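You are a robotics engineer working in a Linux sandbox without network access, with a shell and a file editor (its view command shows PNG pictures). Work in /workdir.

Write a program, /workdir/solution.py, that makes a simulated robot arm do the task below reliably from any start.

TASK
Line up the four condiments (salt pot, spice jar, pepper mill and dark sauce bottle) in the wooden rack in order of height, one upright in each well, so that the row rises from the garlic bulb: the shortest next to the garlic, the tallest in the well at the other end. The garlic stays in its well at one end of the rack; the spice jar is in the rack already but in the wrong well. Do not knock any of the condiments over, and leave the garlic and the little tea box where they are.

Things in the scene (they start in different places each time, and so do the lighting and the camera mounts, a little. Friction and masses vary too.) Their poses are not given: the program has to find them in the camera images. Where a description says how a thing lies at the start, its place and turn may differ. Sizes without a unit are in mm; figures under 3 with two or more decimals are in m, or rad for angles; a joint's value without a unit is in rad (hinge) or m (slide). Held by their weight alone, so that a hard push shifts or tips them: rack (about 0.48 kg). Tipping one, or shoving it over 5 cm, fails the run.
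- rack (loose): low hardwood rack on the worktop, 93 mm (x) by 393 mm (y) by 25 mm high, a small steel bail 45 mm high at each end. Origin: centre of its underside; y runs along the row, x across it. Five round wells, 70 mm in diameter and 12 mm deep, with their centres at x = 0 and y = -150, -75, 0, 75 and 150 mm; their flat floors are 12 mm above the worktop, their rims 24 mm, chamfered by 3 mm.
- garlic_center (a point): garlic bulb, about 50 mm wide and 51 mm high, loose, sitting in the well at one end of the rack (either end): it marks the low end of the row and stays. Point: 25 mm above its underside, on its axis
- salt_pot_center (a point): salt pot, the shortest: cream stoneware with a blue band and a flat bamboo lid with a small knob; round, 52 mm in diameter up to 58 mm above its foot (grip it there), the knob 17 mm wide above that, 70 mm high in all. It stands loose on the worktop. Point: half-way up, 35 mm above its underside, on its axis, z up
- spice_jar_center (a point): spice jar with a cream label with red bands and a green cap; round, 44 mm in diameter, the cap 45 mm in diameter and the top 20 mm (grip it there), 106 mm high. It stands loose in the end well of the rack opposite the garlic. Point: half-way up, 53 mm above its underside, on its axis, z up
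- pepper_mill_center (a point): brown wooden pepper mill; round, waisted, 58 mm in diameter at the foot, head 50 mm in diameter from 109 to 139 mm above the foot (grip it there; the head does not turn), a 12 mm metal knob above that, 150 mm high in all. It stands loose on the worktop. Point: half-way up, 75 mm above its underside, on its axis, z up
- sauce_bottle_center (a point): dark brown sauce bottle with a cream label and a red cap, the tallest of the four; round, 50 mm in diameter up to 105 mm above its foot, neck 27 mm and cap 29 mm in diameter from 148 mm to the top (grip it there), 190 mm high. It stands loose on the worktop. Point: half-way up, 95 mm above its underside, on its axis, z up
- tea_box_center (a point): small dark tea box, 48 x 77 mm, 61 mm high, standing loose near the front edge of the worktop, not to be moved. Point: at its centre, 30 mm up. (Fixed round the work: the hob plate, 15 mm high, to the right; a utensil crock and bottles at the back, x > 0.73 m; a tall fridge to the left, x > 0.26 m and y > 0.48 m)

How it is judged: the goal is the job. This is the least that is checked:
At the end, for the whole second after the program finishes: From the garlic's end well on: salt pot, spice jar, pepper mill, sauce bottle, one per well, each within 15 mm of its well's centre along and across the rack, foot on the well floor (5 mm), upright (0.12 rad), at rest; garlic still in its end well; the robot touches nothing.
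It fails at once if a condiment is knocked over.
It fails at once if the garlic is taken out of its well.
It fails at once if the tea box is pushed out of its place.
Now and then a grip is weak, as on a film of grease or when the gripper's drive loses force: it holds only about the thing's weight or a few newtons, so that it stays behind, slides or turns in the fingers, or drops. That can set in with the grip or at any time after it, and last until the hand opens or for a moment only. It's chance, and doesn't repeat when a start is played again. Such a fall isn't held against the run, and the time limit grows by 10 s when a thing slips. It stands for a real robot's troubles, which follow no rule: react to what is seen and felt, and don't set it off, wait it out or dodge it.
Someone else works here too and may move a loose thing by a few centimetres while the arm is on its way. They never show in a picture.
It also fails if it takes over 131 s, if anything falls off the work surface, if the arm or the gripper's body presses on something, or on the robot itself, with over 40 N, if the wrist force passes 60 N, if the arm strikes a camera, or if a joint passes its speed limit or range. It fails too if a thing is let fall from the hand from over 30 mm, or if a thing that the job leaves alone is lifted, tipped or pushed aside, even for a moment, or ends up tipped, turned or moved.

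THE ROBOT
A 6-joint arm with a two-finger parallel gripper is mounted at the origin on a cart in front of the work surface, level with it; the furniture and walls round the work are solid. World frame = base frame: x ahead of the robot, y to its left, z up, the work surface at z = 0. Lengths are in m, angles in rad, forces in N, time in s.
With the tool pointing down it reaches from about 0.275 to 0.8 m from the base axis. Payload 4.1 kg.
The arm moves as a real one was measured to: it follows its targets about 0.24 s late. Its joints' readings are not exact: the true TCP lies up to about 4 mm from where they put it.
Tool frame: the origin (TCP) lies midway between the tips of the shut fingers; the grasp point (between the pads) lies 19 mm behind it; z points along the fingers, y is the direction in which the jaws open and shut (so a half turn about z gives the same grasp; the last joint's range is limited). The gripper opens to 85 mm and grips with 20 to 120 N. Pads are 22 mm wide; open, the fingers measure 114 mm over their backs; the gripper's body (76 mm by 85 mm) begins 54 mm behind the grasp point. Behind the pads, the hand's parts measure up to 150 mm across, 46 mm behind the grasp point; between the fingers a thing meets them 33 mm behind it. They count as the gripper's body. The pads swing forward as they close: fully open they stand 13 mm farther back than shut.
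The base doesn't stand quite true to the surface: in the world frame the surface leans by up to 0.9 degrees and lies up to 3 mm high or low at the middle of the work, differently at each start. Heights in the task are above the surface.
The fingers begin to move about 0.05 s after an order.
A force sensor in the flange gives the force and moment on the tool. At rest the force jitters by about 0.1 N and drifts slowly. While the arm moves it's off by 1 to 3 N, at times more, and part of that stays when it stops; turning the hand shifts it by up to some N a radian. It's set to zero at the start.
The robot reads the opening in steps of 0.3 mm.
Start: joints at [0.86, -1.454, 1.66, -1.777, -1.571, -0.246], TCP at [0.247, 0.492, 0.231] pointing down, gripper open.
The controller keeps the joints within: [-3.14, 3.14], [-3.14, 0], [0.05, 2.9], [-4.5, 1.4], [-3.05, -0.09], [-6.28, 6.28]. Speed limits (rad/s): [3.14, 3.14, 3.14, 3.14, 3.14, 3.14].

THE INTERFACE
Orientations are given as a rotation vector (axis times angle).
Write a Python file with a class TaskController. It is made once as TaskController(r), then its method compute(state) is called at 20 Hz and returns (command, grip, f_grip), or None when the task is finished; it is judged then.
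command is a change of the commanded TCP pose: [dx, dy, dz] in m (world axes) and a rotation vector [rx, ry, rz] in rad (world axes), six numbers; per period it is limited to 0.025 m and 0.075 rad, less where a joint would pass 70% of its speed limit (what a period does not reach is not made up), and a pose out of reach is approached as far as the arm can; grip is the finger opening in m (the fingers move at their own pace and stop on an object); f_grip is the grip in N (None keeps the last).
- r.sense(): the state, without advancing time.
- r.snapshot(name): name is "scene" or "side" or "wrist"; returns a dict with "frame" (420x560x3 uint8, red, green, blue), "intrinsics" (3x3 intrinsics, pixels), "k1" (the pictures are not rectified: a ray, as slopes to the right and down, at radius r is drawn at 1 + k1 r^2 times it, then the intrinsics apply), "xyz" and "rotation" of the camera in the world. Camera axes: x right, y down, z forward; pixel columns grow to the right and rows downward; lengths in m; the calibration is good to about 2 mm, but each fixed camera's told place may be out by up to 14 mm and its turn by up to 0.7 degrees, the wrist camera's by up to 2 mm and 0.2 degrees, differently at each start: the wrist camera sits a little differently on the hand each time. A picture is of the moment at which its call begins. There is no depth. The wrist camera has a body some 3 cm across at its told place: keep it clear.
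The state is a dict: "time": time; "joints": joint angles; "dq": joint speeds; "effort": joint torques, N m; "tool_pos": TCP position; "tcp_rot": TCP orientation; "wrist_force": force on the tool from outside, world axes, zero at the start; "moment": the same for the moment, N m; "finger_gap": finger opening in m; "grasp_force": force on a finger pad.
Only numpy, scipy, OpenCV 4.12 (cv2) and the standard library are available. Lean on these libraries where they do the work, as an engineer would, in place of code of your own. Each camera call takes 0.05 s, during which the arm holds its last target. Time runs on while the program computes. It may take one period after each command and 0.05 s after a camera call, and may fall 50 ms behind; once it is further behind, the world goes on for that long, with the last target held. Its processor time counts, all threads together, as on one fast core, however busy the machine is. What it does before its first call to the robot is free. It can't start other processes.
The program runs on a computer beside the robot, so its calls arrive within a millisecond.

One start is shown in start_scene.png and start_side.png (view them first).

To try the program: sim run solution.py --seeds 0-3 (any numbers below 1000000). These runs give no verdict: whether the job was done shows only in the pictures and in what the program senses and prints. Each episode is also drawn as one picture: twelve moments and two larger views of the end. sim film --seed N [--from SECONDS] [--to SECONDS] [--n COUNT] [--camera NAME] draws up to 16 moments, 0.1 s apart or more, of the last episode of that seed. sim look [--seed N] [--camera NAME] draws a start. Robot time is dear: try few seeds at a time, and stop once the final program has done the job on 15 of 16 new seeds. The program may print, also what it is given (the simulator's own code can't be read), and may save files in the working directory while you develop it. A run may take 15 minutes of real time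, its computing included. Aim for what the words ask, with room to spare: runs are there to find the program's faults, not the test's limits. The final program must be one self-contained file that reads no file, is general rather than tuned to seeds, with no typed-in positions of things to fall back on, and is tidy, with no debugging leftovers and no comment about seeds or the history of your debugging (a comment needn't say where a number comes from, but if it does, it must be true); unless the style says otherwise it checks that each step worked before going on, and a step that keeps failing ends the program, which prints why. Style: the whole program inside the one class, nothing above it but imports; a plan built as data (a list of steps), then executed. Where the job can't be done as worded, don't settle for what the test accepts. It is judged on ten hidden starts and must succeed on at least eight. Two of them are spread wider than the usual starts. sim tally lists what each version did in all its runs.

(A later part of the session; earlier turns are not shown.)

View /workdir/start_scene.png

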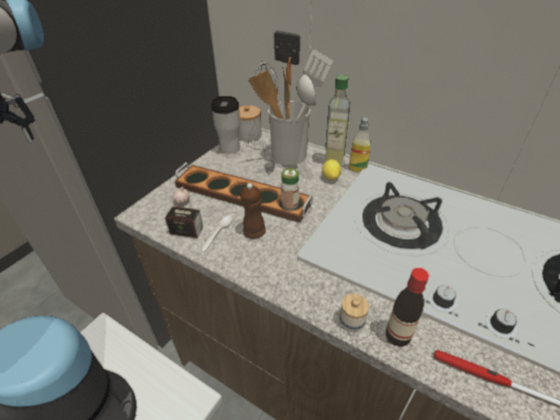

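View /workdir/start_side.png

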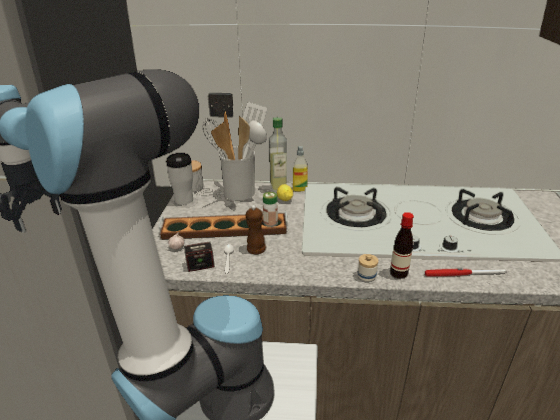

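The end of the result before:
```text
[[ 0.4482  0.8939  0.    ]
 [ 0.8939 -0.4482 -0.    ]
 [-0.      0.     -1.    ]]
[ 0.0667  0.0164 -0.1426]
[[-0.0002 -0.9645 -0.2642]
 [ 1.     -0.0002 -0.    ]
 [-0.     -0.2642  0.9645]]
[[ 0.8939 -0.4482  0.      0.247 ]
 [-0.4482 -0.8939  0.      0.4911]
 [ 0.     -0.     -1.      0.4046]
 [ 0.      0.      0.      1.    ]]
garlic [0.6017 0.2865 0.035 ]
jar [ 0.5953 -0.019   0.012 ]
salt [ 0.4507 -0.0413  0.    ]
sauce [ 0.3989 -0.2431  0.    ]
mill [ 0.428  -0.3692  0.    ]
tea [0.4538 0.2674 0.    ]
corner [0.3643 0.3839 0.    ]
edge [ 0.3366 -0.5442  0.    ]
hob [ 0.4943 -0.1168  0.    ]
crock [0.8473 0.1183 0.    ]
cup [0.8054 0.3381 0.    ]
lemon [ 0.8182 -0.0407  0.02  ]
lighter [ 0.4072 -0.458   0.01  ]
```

```bash
cd /workdir; cat > dev/p1.py <<'E'
import numpy as np,pickle,time,os
from scipy.spatial.transform import Rotation as R
class TaskController:
    def __init__(s,r):
        s.r=r; st=r.sense(); s.p=st['tool_pos'].copy(); s.R=R.from_rotvec(st['tcp_rot']); s.g=s.run(); s.out=[]
    def compute(s,st):
        s.st=st
        return next(s.g,None)
    def move(s,p,yaw,v=.35):
        R1=R.from_euler('z',yaw)*R.from_rotvec([np.pi,0,0]); d=np.array(p)-s.p; w=(R1*s.R.inv()).as_rotvec()
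        n=int(max(np.linalg.norm(d)/v*1.5,np.linalg.norm(w)*1.5,.5)*20)
        t=np.linspace(0,1,n+1); u=np.diff(3*t*t-2*t**3)
        for k in u: yield np.r_[d*k,w*k],.085,40
        s.p=np.array(p); s.R=R1
        e=[]
        for i in range(14):
            yield np.zeros(6),.085,40
            e.append(round(1e3*np.linalg.norm(s.st['tool_pos']-s.p),1))
        print(e,s.st['wrist_force'].round(2),s.st['joints'].round(2))
    def run(s):
        s.out.append(('scene',s.r.snapshot('scene')));s.out.append(('side',s.r.snapshot('side')))
        h=np.pi/2
        for p,y in [((.27,.33,.3),1.2),((.56,.2,.33),h),((.56,.05,.33),h),((.45,-.1,.33),h),((.43,-.3,.33),h),((.43,-.2,.24),h),((.44,-.04,.24),h),((.6,0.05,.22),h),((.6,.2,.2),h),((.5,.13,.33),0)]:
            yield from s.move(p,y)
            s.out.append(('wrist',s.r.snapshot('wrist')))
        s.out.append(('scene',s.r.snapshot('scene')));s.out.append(('side',s.r.snapshot('side')))
        pickle.dump(s.out,open('/workdir/dev/d_%d.pkl'%(time.time()*1000),'wb'))
E
sim run dev/p1.py --seeds 0-2; ls dev
```

```text
seed 0: ran (18.2 s)
  peaks (forces smoothed over 0.04 s; joint_speed as a share of its limit): {'wrist_N': 1.37, 'joint_speed': 0.29}
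  printed:
    [np.float64(30.3), np.float64(21.2), np.float64(14.5), np.float64(9.8), np.float64(6.6), np.float64(4.4), np.float64(2.9), np.float64(1.9), np.float64(1.3), np.float64(0.8), np.float64(0.6), np.float64(0.4), np.float64(0.2), np.float64(0.2)] [-0.55  0.6  -0.2 ] [ 0.57 -1.78  1.79 -1.59 -1.57 -0.63]
    [np.float64(21.3), np.float64(14.8), np.float64(10.1), np.float64(6.8), np.float64(4.6), np.float64(3.0), np.float64(2.0), np.float64(1.3), np.float64(0.9), np.float64(0.6), np.float64(0.4), np.float64(0.2), np.float64(0.2), np.float64(0.1)] [-3.76  0.36 -0.14] [ 0.12 -1.36  1.3  -1.51 -1.57 -1.45]
    [np.float64(36.0), np.float64(25.4), np.float64(17.4), np.float64(11.8), np.float64(7.9), np.float64(5.2), np.float64(3.5), np.float64(2.3), np.float64(1.5), np.float64(1.0), np.float64(0.7), np.float64(0.4), np.float64(0.3), np.float64(0.2)] [-3.09  0.48 -0.22] [-0.15 -1.44  1.39 -1.52 -1.57 -1.72]
    [np.float64(32.0), np.float64(22.4), np.float64(15.3), np.float64(10.4), np.float64(7.0), np.float64(4.6), np.float64(3.1), np.float64(2.0), np.float64(1.3), np.float64(0.9), np.float64(0.6), np.float64(0.4), np.float64(0.2), np.float64(0.2)] [-2.41  0.58 -0.16] [-0.51 -1.69  1.64 -1.52 -1.57 -2.08]
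    [np.float64(29.4), np.float64(20.6), np.float64(14.1), np.float64(9.6), np.float64(6.4), np.float64(4.3), np.float64(2.8), np.float64(1.9), np.float64(1.2), np.float64(0.8), np.float64(0.5), np.float64(0.3), np.float64(0.2), np.float64(0.2)] [-2.31  0.92  0.07] [-0.87 -1.54  1.5  -1.53 -1.57 -2.44]
    [np.float64(36.7), np.float64(26.0), np.float64(17.9), np.float64(12.2), np.float64(8.2), np.float64(5.5), np.float64(3.6), np.float64(2.4), np.float64(1.6), np.float64(1.0), np.float64(0.7), np.float64(0.4), np.float64(0.3), np.float64(0.2)] [-2.83 -0.48  0.44] [-0.72 -1.64  1.83 -1.76 -1.57 -2.29]
    [np.float64(34.5), np.float64(24.3), np.float64(16.7), np.float64(11.3), np.float64(7.6), np.float64(5.0), np.float64(3.3), np.float64(2.2), np.float64(1.4), np.float64(0.9), np.float64(0.6), np.float64(0.4), np.float64(0.3), np.float64(0.2)] [-3.01 -0.43 -0.01] [-0.4  -1.72  1.9  -1.75 -1.57 -1.97]
    [np.float64(33.1), np.float64(23.3), np.float64(16.1), np.float64(10.9), np.float64(7.3), np.float64(4.9), np.float64(3.2), np.float64(2.1), np.float64(1.4), np.float64(0.9), np.float64(0.6), np.float64(0.4), np.float64(0.3), np.float64(0.2)] [-3.41 -0.04 -0.38] [-0.14 -1.32  1.54 -1.78 -1.57 -1.71]
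    [np.float64(36.9), np.float64(26.0), np.float64(17.9), np.float64(12.1), np.float64(8.1), np.float64(5.4), np.float64(3.6), np.float64(2.3), np.float64(1.5), np.float64(1.0), np.float64(0.7), np.float64(0.4), np.float64(0.3), np.float64(0.2)] [-3.4  -0.28 -0.17] [ 0.11 -1.24  1.48 -1.81 -1.57 -1.46]
    [np.float64(4.3), np.float64(3.0), np.float64(2.0), np.float64(1.3), np.float64(0.9), np.float64(0.6), np.float64(0.4), np.float64(0.3), np.float64(0.2), np.float64(0.1), np.float64(0.1), np.float64(0.0), np.float64(0.0), np.float64(0.0)] [ 4.5  -3.57 -0.48] [-0.01 -1.55  1.51 -1.53 -1.57 -0.01]
seed 1: ran (18.2 s)
  peaks (forces smoothed over 0.04 s; joint_speed as a share of its limit): {'wrist_N': 1.36, 'joint_speed': 0.29}
  printed:
    [np.float64(30.3), np.float64(21.2), np.float64(14.5), np.float64(9.8), np.float64(6.6), np.float64(4.4), np.float64(2.9), np.float64(1.9), np.float64(1.3), np.float64(0.8), np.float64(0.5), np.float64(0.4), np.float64(0.2), np.float64(0.1)] [0.63 0.83 0.38] [ 0.57 -1.78  1.79 -1.59 -1.57 -0.63]
    [np.float64(21.3), np.float64(14.8), np.float64(10.1), np.float64(6.8), np.float64(4.5), np.float64(3.0), np.float64(2.0), np.float64(1.3), np.float64(0.8), np.float64(0.6), np.float64(0.4), np.float64(0.2), np.float64(0.2), np.float64(0.1)] [ 0.88  2.12 -0.31] [ 0.12 -1.36  1.3  -1.51 -1.57 -1.45]
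    [np.float64(36.0), np.float64(25.4), np.float64(17.4), np.float64(11.8), np.float64(7.9), np.float64(5.2), np.float64(3.5), np.float64(2.3), np.float64(1.5), np.float64(1.0), np.float64(0.7), np.float64(0.4), np.float64(0.3), np.float64(0.2)] [1.21 1.81 0.31] [-0.15 -1.44  1.39 -1.52 -1.57 -1.72]
    [np.float64(32.0), np.float64(22.4), np.float64(15.3), np.float64(10.4), np.float64(7.0), np.float64(4.6), np.float64(3.1), np.float64(2.0), np.float64(1.3), np.float64(0.9), np.float64(0.6), np.float64(0.4), np.float64(0.2), np.float64(0.2)] [ 1.22  2.03 -0.14] [-0.51 -1.69  1.64 -1.52 -1.57 -2.08]
    [np.float64(29.4), np.float64(20.6), np.float64(14.1), np.float64(9.6), np.float64(6.4), np.float64(4.3), np.float64(2.8), np.float64(1.8), np.float64(1.2), np.float64(0.8), np.float64(0.5), np.float64(0.3), np.float64(0.2), np.float64(0.1)] [1.6  1.85 0.45] [-0.87 -1.54  1.5  -1.53 -1.57 -2.44]
    [np.float64(36.7), np.float64(26.0), np.float64(17.9), np.float64(12.2), np.float64(8.2), np.float64(5.5), np.float64(3.6), np.float64(2.5), np.float64(1.6), np.float64(1.0), np.float64(0.7), np.float64(0.4), np.float64(0.3), np.float64(0.2)] [1.34 1.32 0.21] [-0.72 -1.64  1.83 -1.76 -1.57 -2.29]
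    [np.float64(34.5), np.float64(24.3), np.float64(16.7), np.float64(11.3), np.float64(7.6), np.float64(5.0), np.float64(3.3), np.float64(2.2), np.float64(1.5), np.float64(0.9), np.float64(0.6), np.float64(0.4), np.float64(0.3), np.float64(0.2)] [ 1.39  1.28 -0.05] [-0.4  -1.72  1.9  -1.75 -1.57 -1.97]
    [np.float64(33.1), np.float64(23.3), np.float64(16.1), np.float64(10.9), np.float64(7.3), np.float64(4.9), np.float64(3.2), np.float64(2.1), np.float64(1.4), np.float64(0.9), np.float64(0.6), np.float64(0.4), np.float64(0.3), np.float64(0.2)] [1.07 1.46 0.34] [-0.14 -1.32  1.54 -1.78 -1.57 -1.71]
    [np.float64(36.9), np.float64(26.0), np.float64(17.9), np.float64(12.1), np.float64(8.1), np.float64(5.4), np.float64(3.6), np.float64(2.4), np.float64(1.5), np.float64(1.0), np.float64(0.7), np.float64(0.4), np.float64(0.3), np.float64(0.2)] [1.8  1.36 0.22] [ 0.11 -1.24  1.48 -1.81 -1.57 -1.46]
    [np.float64(4.3), np.float64(3.0), np.float64(2.0), np.float64(1.4), np.float64(0.9), np.float64(0.6), np.float64(0.4), np.float64(0.3), np.float64(0.2), np.float64(0.1), np.float64(0.1), np.float64(0.0), np.float64(0.0), np.float64(0.0)] [-4.14  0.09  0.05] [-0.01 -1.55  1.51 -1.53 -1.57 -0.01]
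seed 2: ran (18.2 s)
  peaks (forces smoothed over 0.04 s; joint_speed as a share of its limit): {'wrist_N': 1.37, 'joint_speed': 0.29}
  printed:
    [np.float64(30.3), np.float64(21.2), np.float64(14.5), np.float64(9.8), np.float64(6.6), np.float64(4.4), np.float64(2.9), np.float64(1.9), np.float64(1.3), np.float64(0.8), np.float64(0.5), np.float64(0.4), np.float64(0.2), np.float64(0.2)] [0.41 0.55 0.05] [ 0.57 -1.78  1.79 -1.59 -1.57 -0.63]
    [np.float64(21.3), np.float64(14.8), np.float64(10.1), np.float64(6.8), np.float64(4.5), np.float64(3.0), np.float64(2.0), np.float64(1.3), np.float64(0.9), np.float64(0.6), np.float64(0.4), np.float64(0.2), np.float64(0.2), np.float64(0.1)] [0.14 0.25 0.14] [ 0.12 -1.36  1.3  -1.51 -1.57 -1.45]
    [np.float64(36.0), np.float64(25.4), np.float64(17.4), np.float64(11.8), np.float64(7.9), np.float64(5.2), np.float64(3.5), np.float64(2.3), np.float64(1.5), np.float64(1.0), np.float64(0.7), np.float64(0.4), np.float64(0.3), np.float64(0.2)] [ 0.56  1.   -0.21] [-0.15 -1.44  1.39 -1.52 -1.57 -1.72]
    [np.float64(32.0), np.float64(22.4), np.float64(15.4), np.float64(10.4), np.float64(7.0), np.float64(4.6), np.float64(3.1), np.float64(2.0), np.float64(1.3), np.float64(0.9), np.float64(0.6), np.float64(0.4), np.float64(0.3), np.float64(0.2)] [ 0.61  0.3  -0.42] [-0.51 -1.69  1.64 -1.52 -1.57 -2.08]
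    [np.float64(29.4), np.float64(20.6), np.float64(14.1), np.float64(9.6), np.float64(6.4), np.float64(4.3), np.float64(2.8), np.float64(1.9), np.float64(1.2), np.float64(0.8), np.float64(0.5), np.float64(0.3), np.float64(0.2), np.float64(0.1)] [0.44 0.69 0.34] [-0.87 -1.54  1.5  -1.53 -1.57 -2.44]
    [np.float64(36.8), np.float64(26.0), np.float64(17.9), np.float64(12.2), np.float64(8.2), np.float64(5.5), np.float64(3.6), np.float64(2.5), np.float64(1.6), np.float64(1.0), np.float64(0.7), np.float64(0.4), np.float64(0.3), np.float64(0.2)] [0.12 0.01 0.31] [-0.72 -1.64  1.83 -1.76 -1.57 -2.29]
    [np.float64(34.5), np.float64(24.3), np.float64(16.7), np.float64(11.3), np.float64(7.6), np.float64(5.0), np.float64(3.3), np.float64(2.2), np.float64(1.5), np.float64(0.9), np.float64(0.6), np.float64(0.4), np.float64(0.3), np.float64(0.2)] [ 0.25 -0.1   0.18] [-0.4  -1.72  1.9  -1.75 -1.57 -1.97]
    [np.float64(33.1), np.float64(23.3), np.float64(16.1), np.float64(10.9), np.float64(7.3), np.float64(4.9), np.float64(3.2), np.float64(2.1), np.float64(1.4), np.float64(0.9), np.float64(0.6), np.float64(0.4), np.float64(0.3), np.float64(0.2)] [0.05 0.23 0.02] [-0.14 -1.32  1.54 -1.78 -1.57 -1.71]
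    [np.float64(36.9), np.float64(26.0), np.float64(17.9), np.float64(12.1), np.float64(8.1), np.float64(5.4), np.float64(3.6), np.float64(2.4), np.float64(1.5), np.float64(1.0), np.float64(0.7), np.float64(0.4), np.float64(0.3), np.float64(0.2)] [ 0.17 -0.04  0.21] [ 0.11 -1.24  1.48 -1.81 -1.57 -1.46]
    [np.float64(4.3), np.float64(3.0), np.float64(2.0), np.float64(1.4), np.float64(0.9), np.float64(0.6), np.float64(0.4), np.float64(0.3), np.float64(0.2), np.float64(0.1), np.float64(0.1), np.float64(0.1), np.float64(0.0), np.float64(0.0)] [-0.7  -0.78 -0.47] [-0.01 -1.55  1.51 -1.53 -1.57 -0.01]
seed 0 drawn, picture: /workdir/pics/film_4_0.png
seed 1 drawn, picture: /workdir/pics/film_4_1.png
seed 2 drawn, picture: /workdir/pics/film_4_2.png
3 run
d_1799213906325.pkl
d_1799213906950.pkl
d_1799213907795.pkl
k.py
p0.py
p1.py
```

```bash
cd /workdir; python3 -c "
import cv2,pickle,glob
for k,f in enumerate(sorted(glob.glob('dev/d_*.pkl'))):
    D=pickle.load(open(f,'rb'))
    I=[d['frame'][...,::-1] for n,d in D[2:]]
    cv2.imwrite(f'z{k}.png',cv2.vconcat([cv2.hconcat(I[k:k+3]) for k in (0,3,6,9)]))"
```

View /workdir/z0.png

View /workdir/z2.png

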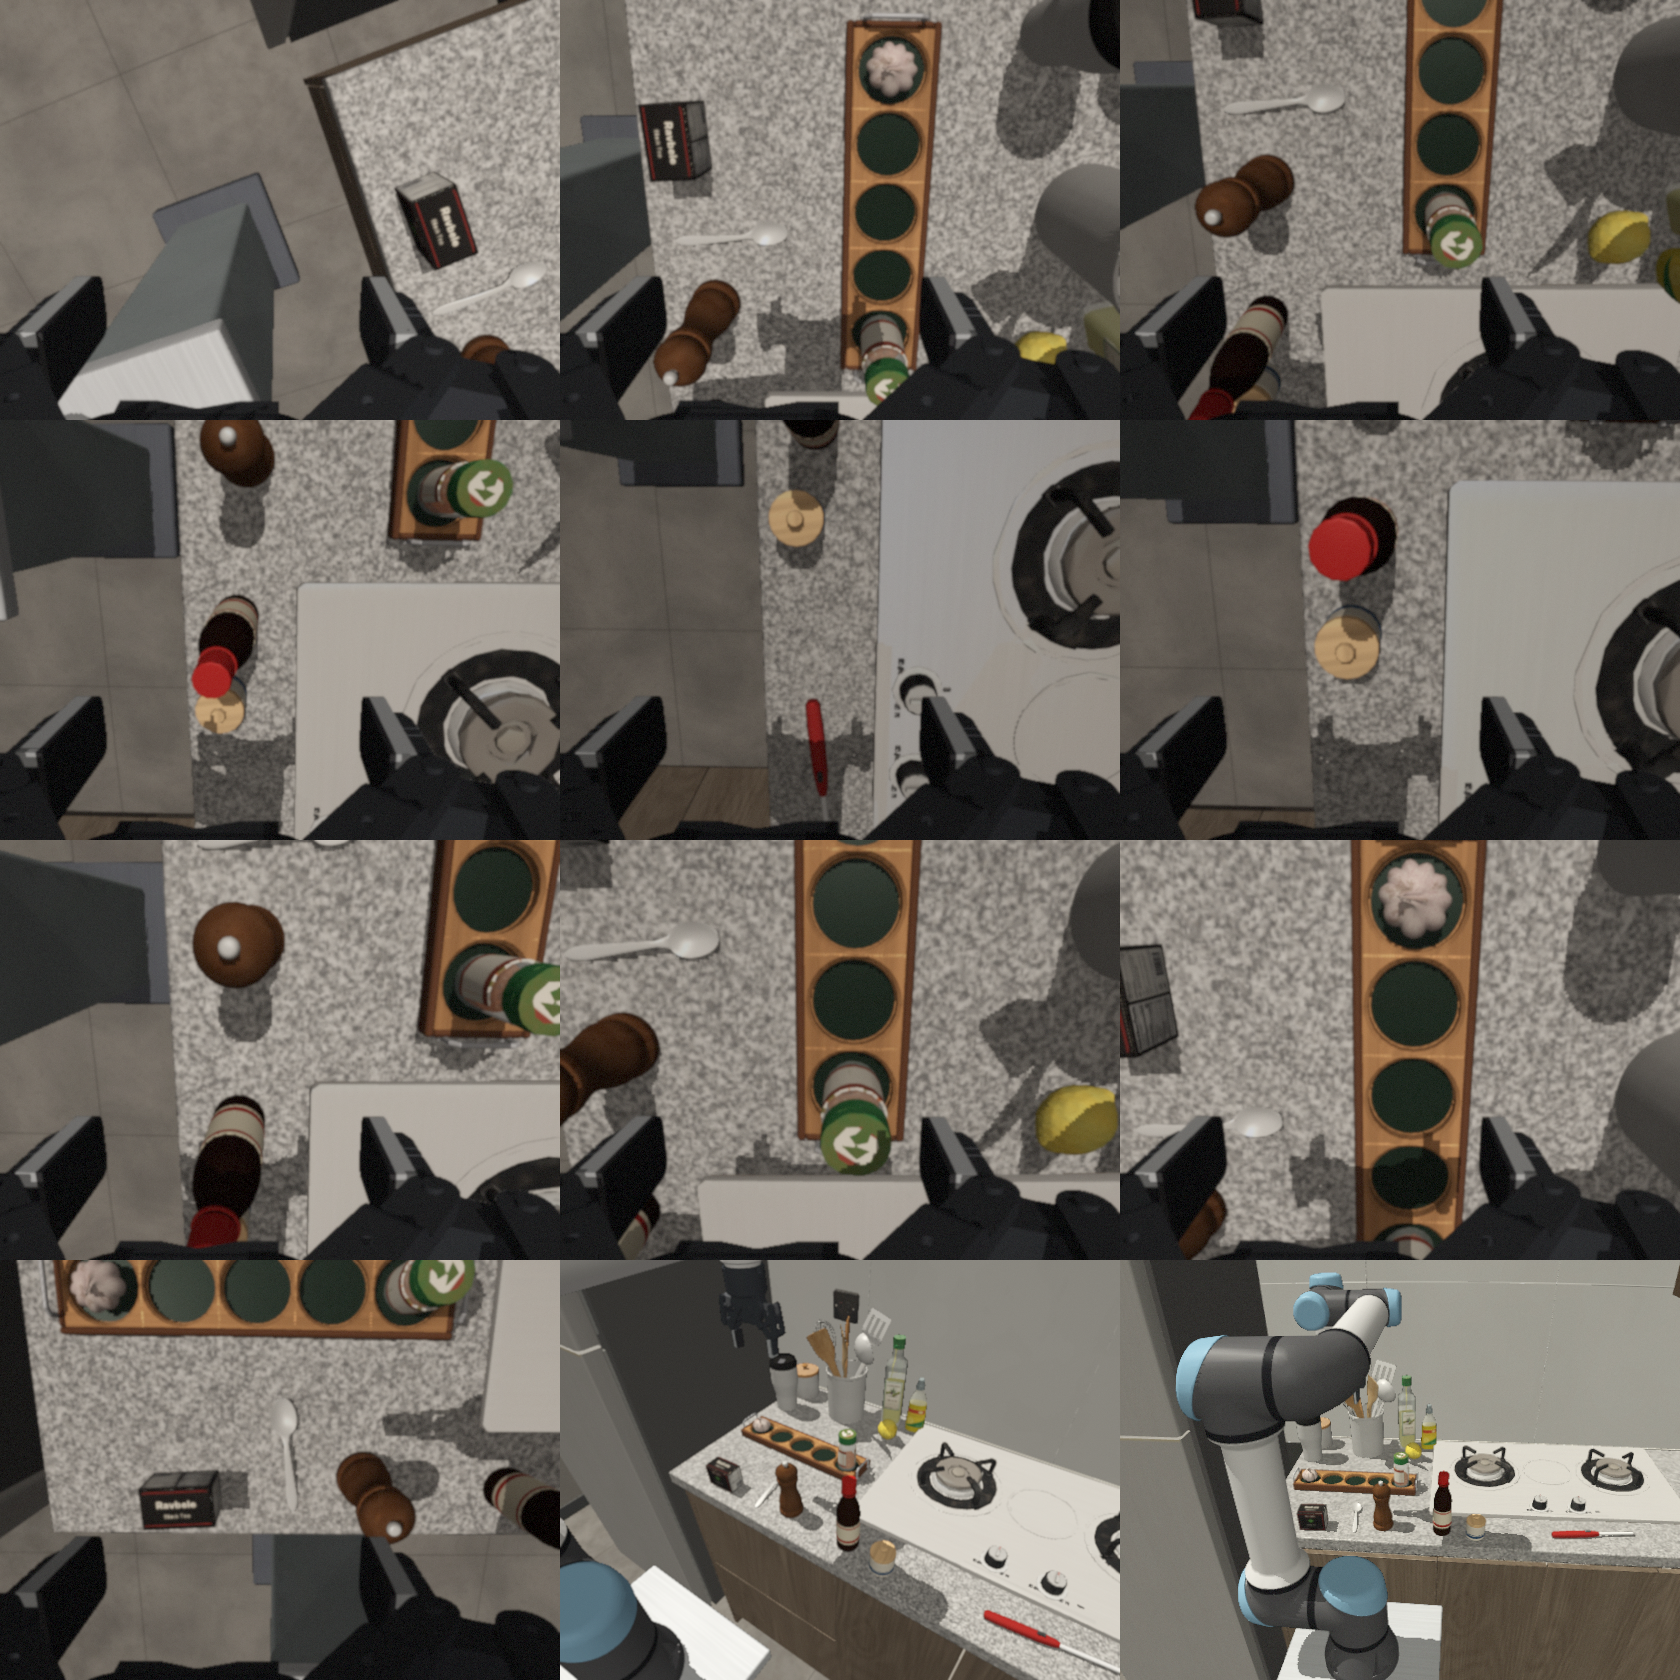

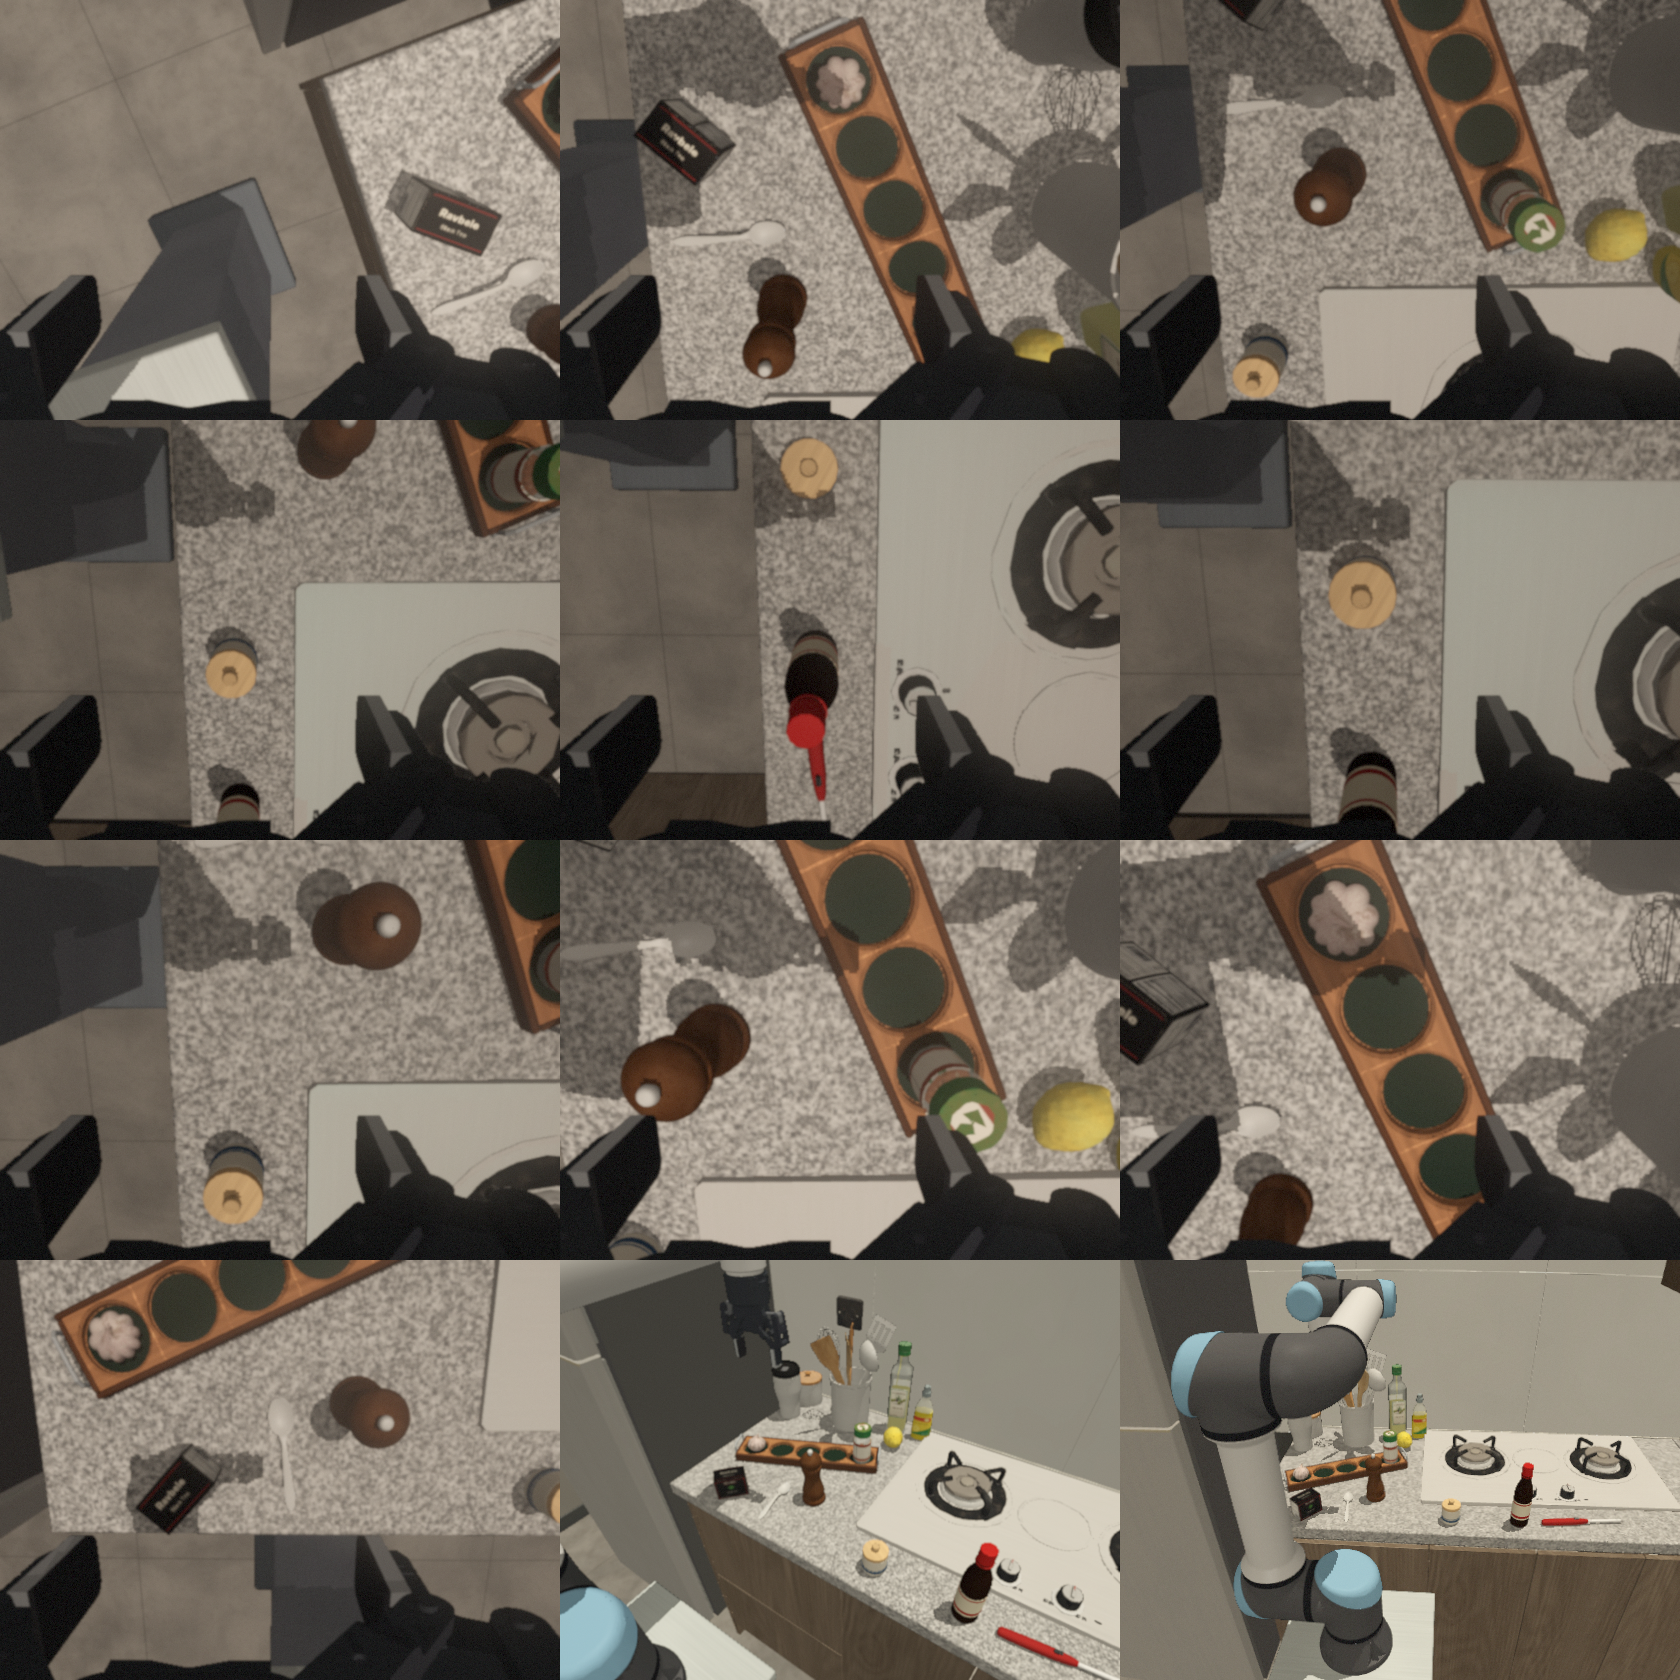

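```bash
cd /workdir; python3 -c "
import cv2,pickle,glob,numpy as np
F=sorted(glob.glob('dev/d_*.pkl'))
D=[pickle.load(open(f,'rb')) for f in F]
def c(k,i,x,y,w=140): return cv2.resize(D[k][i][1]['frame'][y:y+w,x:x+w,::-1],(490,490),interpolation=cv2.INTER_CUBIC)
a=cv2.imread('pics/look_1.png')
def e(x,y,w): return cv2.resize(a[y:y+w,x:x+w],(490,490),interpolation=cv2.INTER_CUBIC)
cv2.imwrite('z.png',cv2.vconcat([cv2.hconcat([e(280,230,95),e(355,260,85),e(235,222,50)]),cv2.hconcat([c(2,9,55,150),c(0,5,160,160),c(2,8,165,270)]),cv2.hconcat([c(0,9,225,200),c(0,8,410,90),c(0,10,225,120)])]))
"
```

View /workdir/z.png

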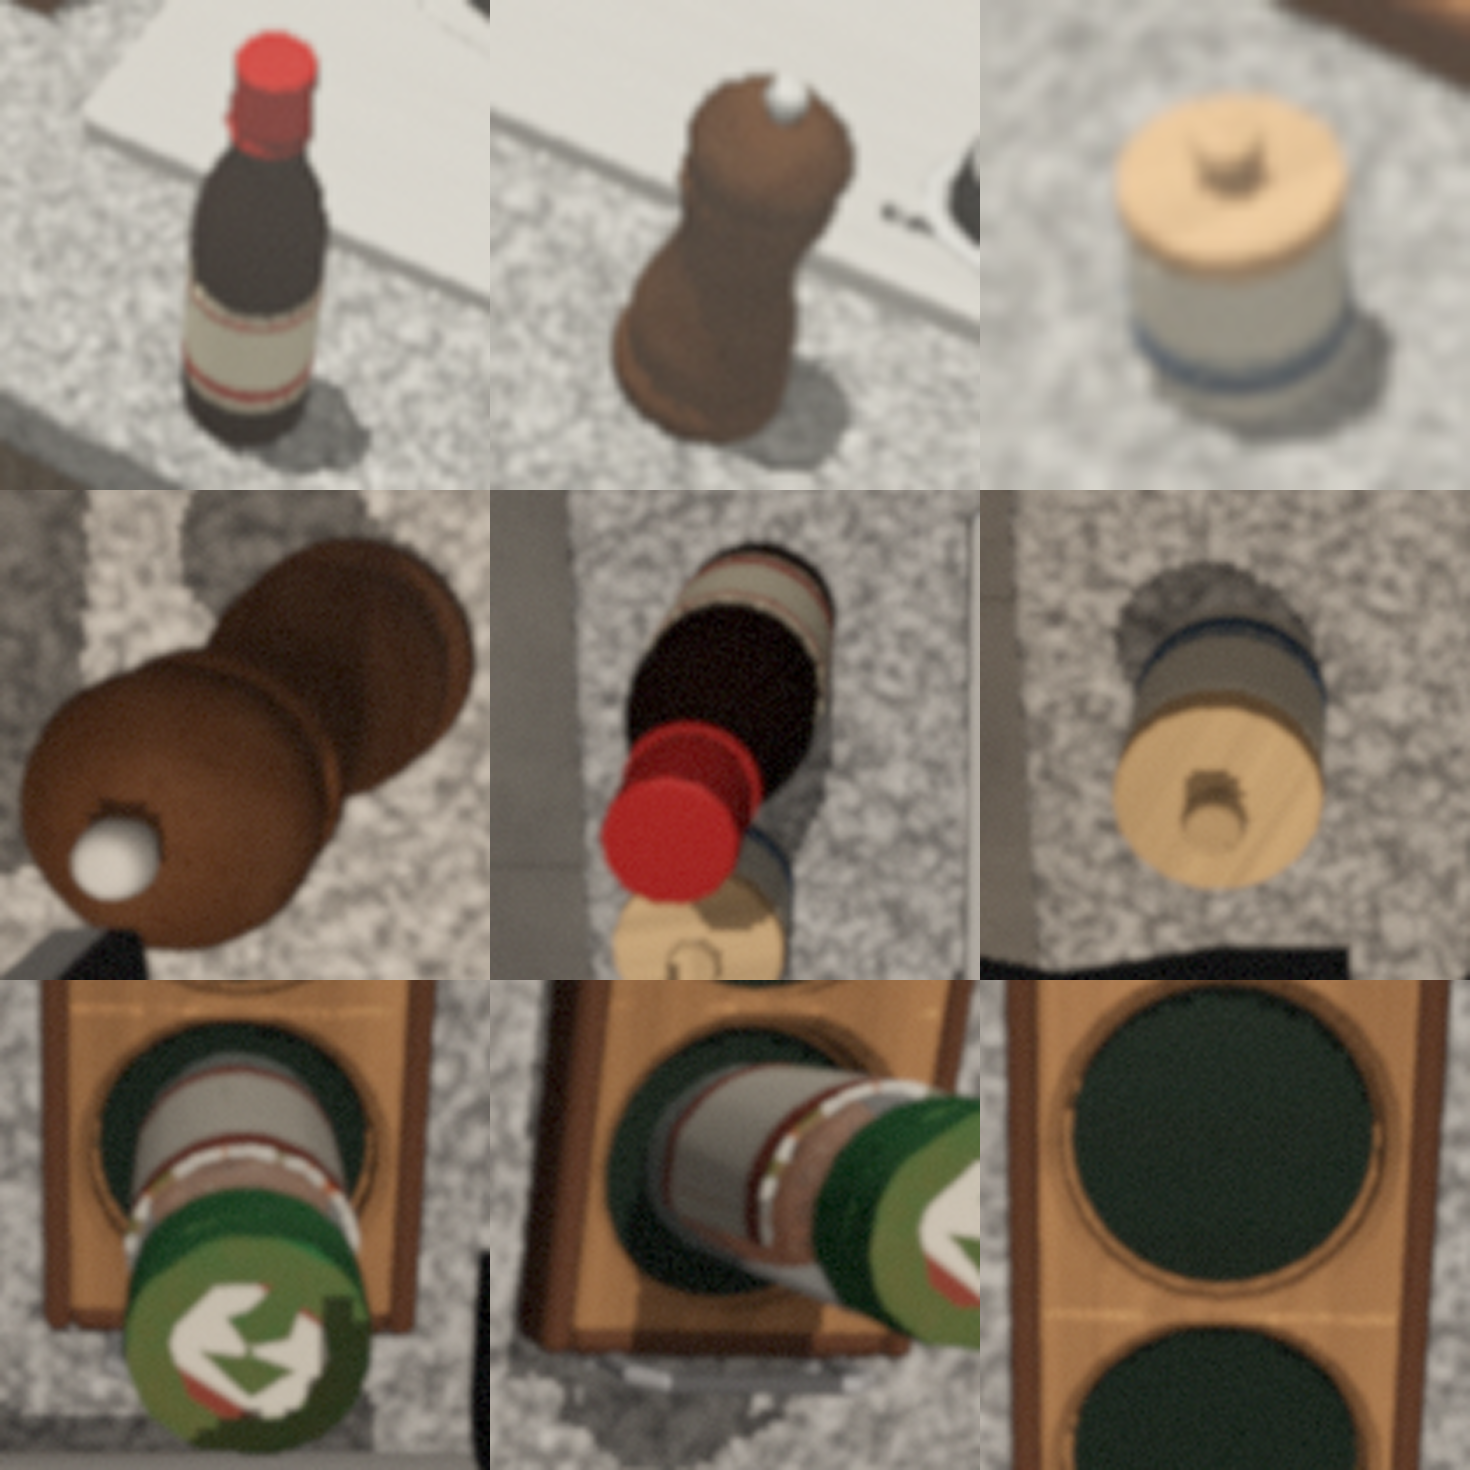

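```bash
cd /workdir; cat > dev/col.py <<'E'
import cv2,pickle,glob,numpy as np
F=sorted(glob.glob('dev/d_*.pkl'))
D=[pickle.load(open(f,'rb')) for f in F]
def norm(f):
    f=cv2.GaussianBlur(f.astype(np.float32),(0,0),.8); s=f[::4,::4].reshape(-1,3)
    l=s.mean(1); g=s[(np.ptp(s,axis=1)<.3*l)&(l>np.median(l))]
    w=np.median(g,0); print('w',w.round(),np.percentile(s,1,axis=0).round())
    return cv2.cvtColor(f/w,cv2.COLOR_RGB2HSV)
for k,i,P in [(2,9,dict(millhead=(100,230),millfoot=(150,200),milldark=(145,215),well=(310,60),racktop=(325,110),rackedge=(290,165),cap=(395,290),capside=(405,240),gran=(250,220),shad=(50,130),fing=(70,330),lemon=(510,275))),
 (0,5,dict(red=(213,258),redside=(220,235),dark=(222,212),tan=(218,300),tanshadow=(232,282),hob=(350,200),floor=(80,200),mill=(245,25),well=(445,10))),
 (0,9,dict(well=(295,60),racktop=(255,205),rackedge=(241,250),cap=(270,310),capside=(295,265),capshadow=(322,312),rackshadow=(270,285),mill=(60,205))),
 (0,10,dict(garlic=(300,70),rackshadow=(250,380),wellsh=(290,350),tea=(20,150))),
 (2,10,dict(garlic=(240,65),garsh=(215,90),rackshadow=(200,135),wellsh=(260,135),mill=(160,380),well=(300,250))),
 (2,8,dict(tan=(220,370),tanside=(233,329),blue=(235,307),body=(235,317),mill=(345,90),mill2=(390,60),floor=(80,230),cab=(100,20)))]:
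    h=norm(D[k][i][1]['frame'])
    for n,(x,y) in P.items(): print('  ',n,np.median(h[y-1:y+2,x-1:x+2].reshape(-1,3),0).round(2))
E
python3 dev/col.py; for s in 6 7 8 9 10 11 12 13 14 15 16 17; do sim look --seed $s --camera side >/dev/null; done; python3 -c "
import cv2
I=[cv2.resize(cv2.imread(f'pics/look_{i}.png')[140:320,140:470],None,fx=1.7,fy=1.7) for i in range(9,21)]
cv2.imwrite('z.png',cv2.vconcat([cv2.hconcat(I[k:k+3]) for k in (0,3,6,9)]))"; ls pics
```

View /workdir/z.png

```text
w [168. 157. 144.] [19. 18. 17.]
   millhead [23.76  0.54  0.57]
   millfoot [26.14  0.64  0.23]
   milldark [23.16  0.53  0.31]
   well [104.74   0.11   0.38]
   racktop [25.05  0.46  0.77]
   rackedge [19.51  0.32  0.57]
   cap [42.76  0.19  0.66]
   capside [97.69  0.29  0.41]
   gran [2.1295e+02 1.0000e-02 1.1100e+00]
   shad [3.439e+01 3.000e-02 5.400e-01]
   fing [2.3193e+02 1.3000e-01 1.4000e-01]
   lemon [53.07  0.46  1.11]
w [148. 142. 134.] [10.  9.  8.]
   red [0.88 0.77 1.09]
   redside [1.03 0.81 0.71]
   dark [11.23  0.59  0.14]
   tan [35.35  0.34  1.26]
   tanshadow [32.88  0.39  0.77]
   hob [172.56   0.     1.17]
   floor [37.44  0.05  0.7 ]
   mill [24.28  0.61  0.48]
   well [139.97   0.22   0.31]
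w [146. 140. 133.] [10. 10.  9.]
   well [145.14   0.17   0.37]
   racktop [28.1   0.51  0.97]
   rackedge [21.46  0.55  0.59]
   cap [72.98  0.43  0.69]
   capside [131.61   0.53   0.47]
   capshadow [85.61  0.42  0.37]
   rackshadow [93.02  0.43  0.66]
   mill [21.54  0.65  0.34]
w [153. 146. 138.] [11. 12. 12.]
   garlic [12.13  0.09  0.96]
   rackshadow [25.68  0.53  0.53]
   wellsh [1.4395e+02 3.1000e-01 1.3000e-01]
   tea [3.708e+01 3.000e-02 5.700e-01]
w [165. 155. 142.] [19. 18. 17.]
   garlic [16.64  0.06  1.17]
   garsh [12.94  0.12  0.73]
   rackshadow [23.25  0.47  0.64]
   wellsh [104.5    0.12   0.37]
   mill [22.58  0.57  0.28]
   well [114.25   0.13   0.37]
w [148. 138. 126.] [13. 12. 12.]
   tan [35.72  0.34  1.25]
   tanside [33.06  0.38  0.62]
   blue [214.39   0.29   0.36]
   body [40.32  0.1   0.63]
   mill [20.93  0.39  0.44]
   mill2 [22.26  0.4   0.54]
   floor [25.97  0.06  0.7 ]
   cab [33.    0.06  0.64]
film_4_0.png
film_4_1.png
film_4_2.png
look_1.png
look_10.png
look_11.png
look_12.png
look_13.png
look_14.png
look_15.png
look_16.png
look_17.png
look_18.png
look_19.png
look_2.png
look_20.png
look_3.png
look_4.png
look_5.png
look_6.png
look_7.png
look_8.png
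look_9.png
```

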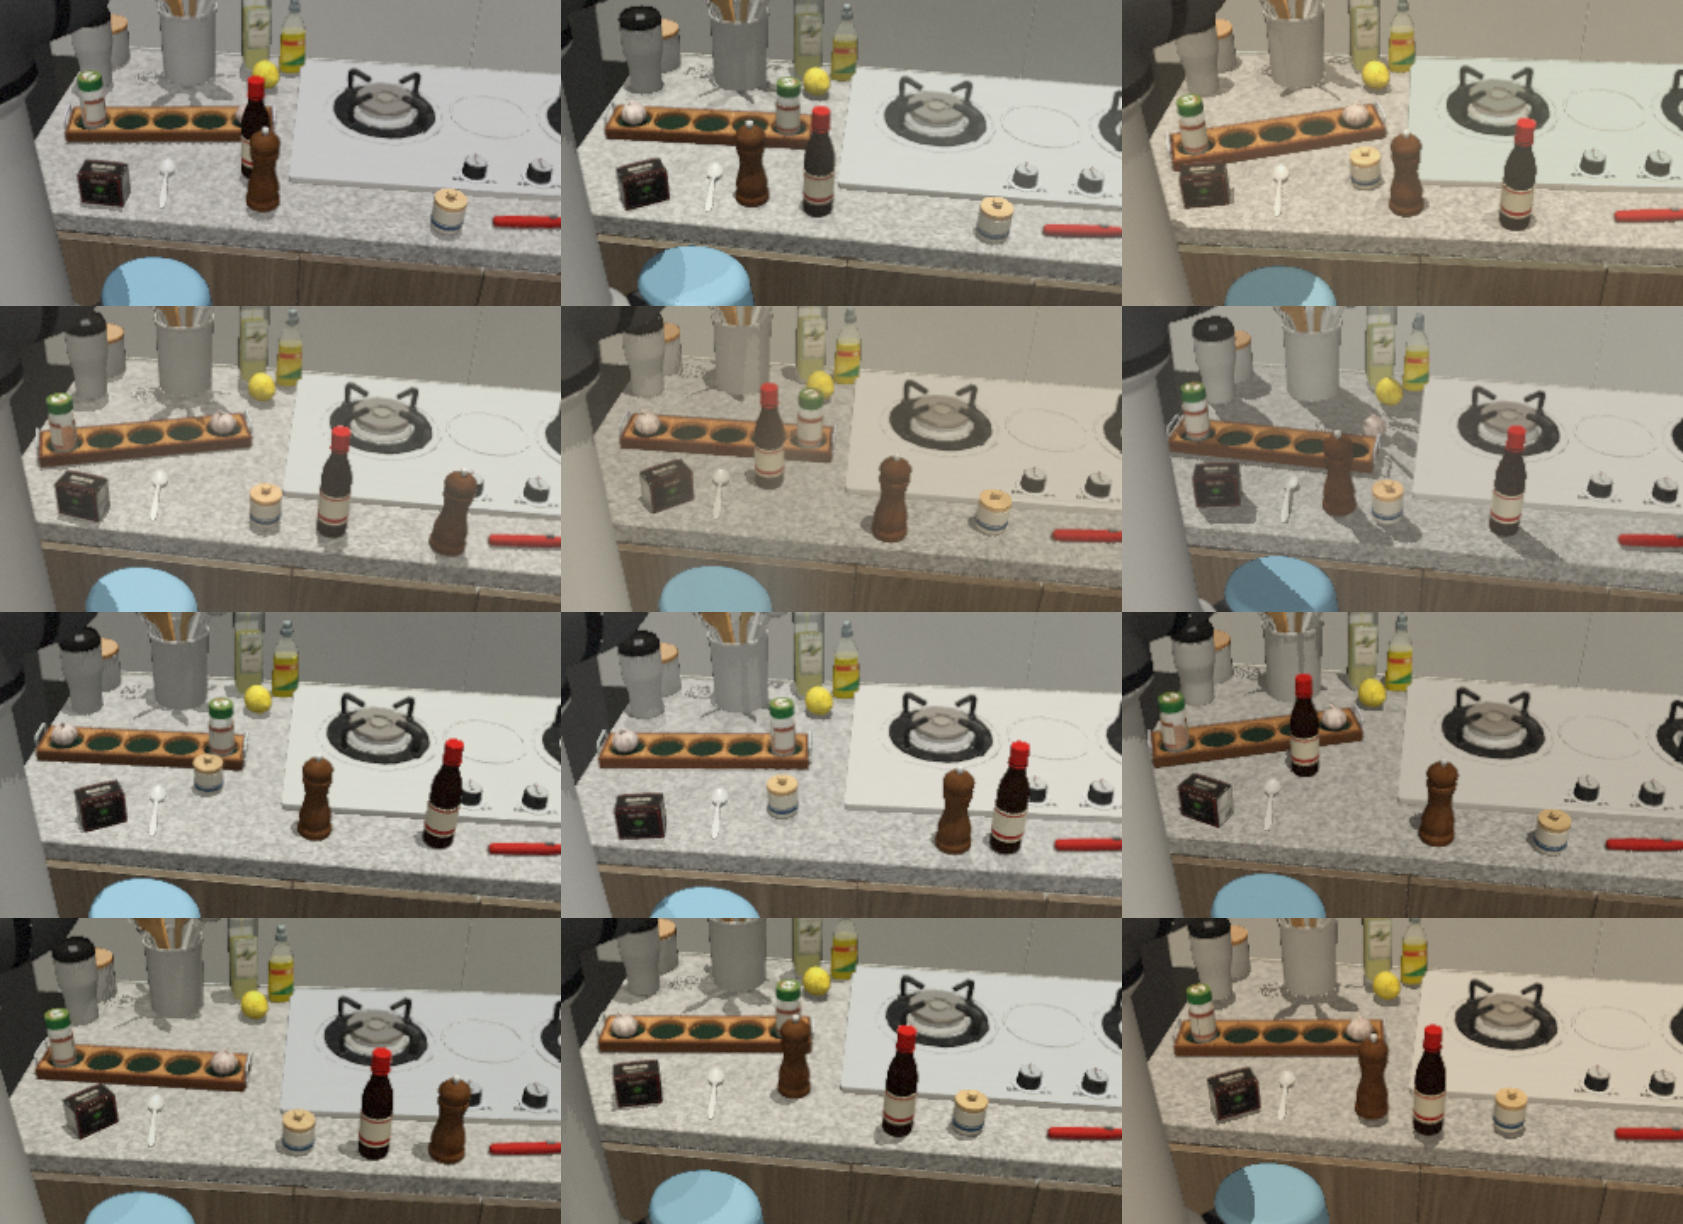

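```bash
cd /workdir; for s in 11 $(seq 18 52); do sim look --seed $s --camera scene >/dev/null; done; python3 -c "
import cv2
I=[cv2.resize(cv2.imread(f'pics/look_{i}.png')[135:265,150:340],None,fx=1.6,fy=1.6) for i in range(21,57)]
for k,i in enumerate(I): cv2.putText(i,str(11 if k==0 else 17+k),(3,20),0,.7,(0,255,255),2)
cv2.imwrite('z.png',cv2.vconcat([cv2.hconcat(I[k:k+6]) for k in range(0,36,6)]))"; sim run dev/p1.py --seeds 11 | cut -c1-200 | head -8
```

View /workdir/z.png

```text
seed 11: ran (18.2 s)
  peaks (forces smoothed over 0.04 s; joint_speed as a share of its limit): {'wrist_N': 1.37, 'joint_speed': 0.29}
  printed:
    [np.float64(30.3), np.float64(21.2), np.float64(14.5), np.float64(9.8), np.float64(6.6), np.float64(4.4), np.float64(2.9), np.float64(1.9), np.float64(1.2), np.float64(0.8), np.float64(0.5), np.fl
    [np.float64(21.3), np.float64(14.8), np.float64(10.1), np.float64(6.8), np.float64(4.6), np.float64(3.0), np.float64(2.0), np.float64(1.3), np.float64(0.8), np.float64(0.6), np.float64(0.4), np.fl
    [np.float64(36.0), np.float64(25.3), np.float64(17.4), np.float64(11.8), np.float64(7.9), np.float64(5.2), np.float64(3.4), np.float64(2.3), np.float64(1.5), np.float64(1.0), np.float64(0.6), np.f
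    [np.float64(31.9), np.float64(22.4), np.float64(15.3), np.float64(10.4), np.float64(6.9), np.float64(4.6), np.float64(3.0), np.float64(2.0), np.float64(1.3), np.float64(0.9), np.float64(0.6), np.f
    [np.float64(29.4), np.float64(20.6), np.float64(14.1), np.float64(9.5), np.float64(6.4), np.float64(4.2), np.float64(2.8), np.float64(1.8), np.float64(1.2), np.float64(0.8), np.float64(0.5), np.fl
```

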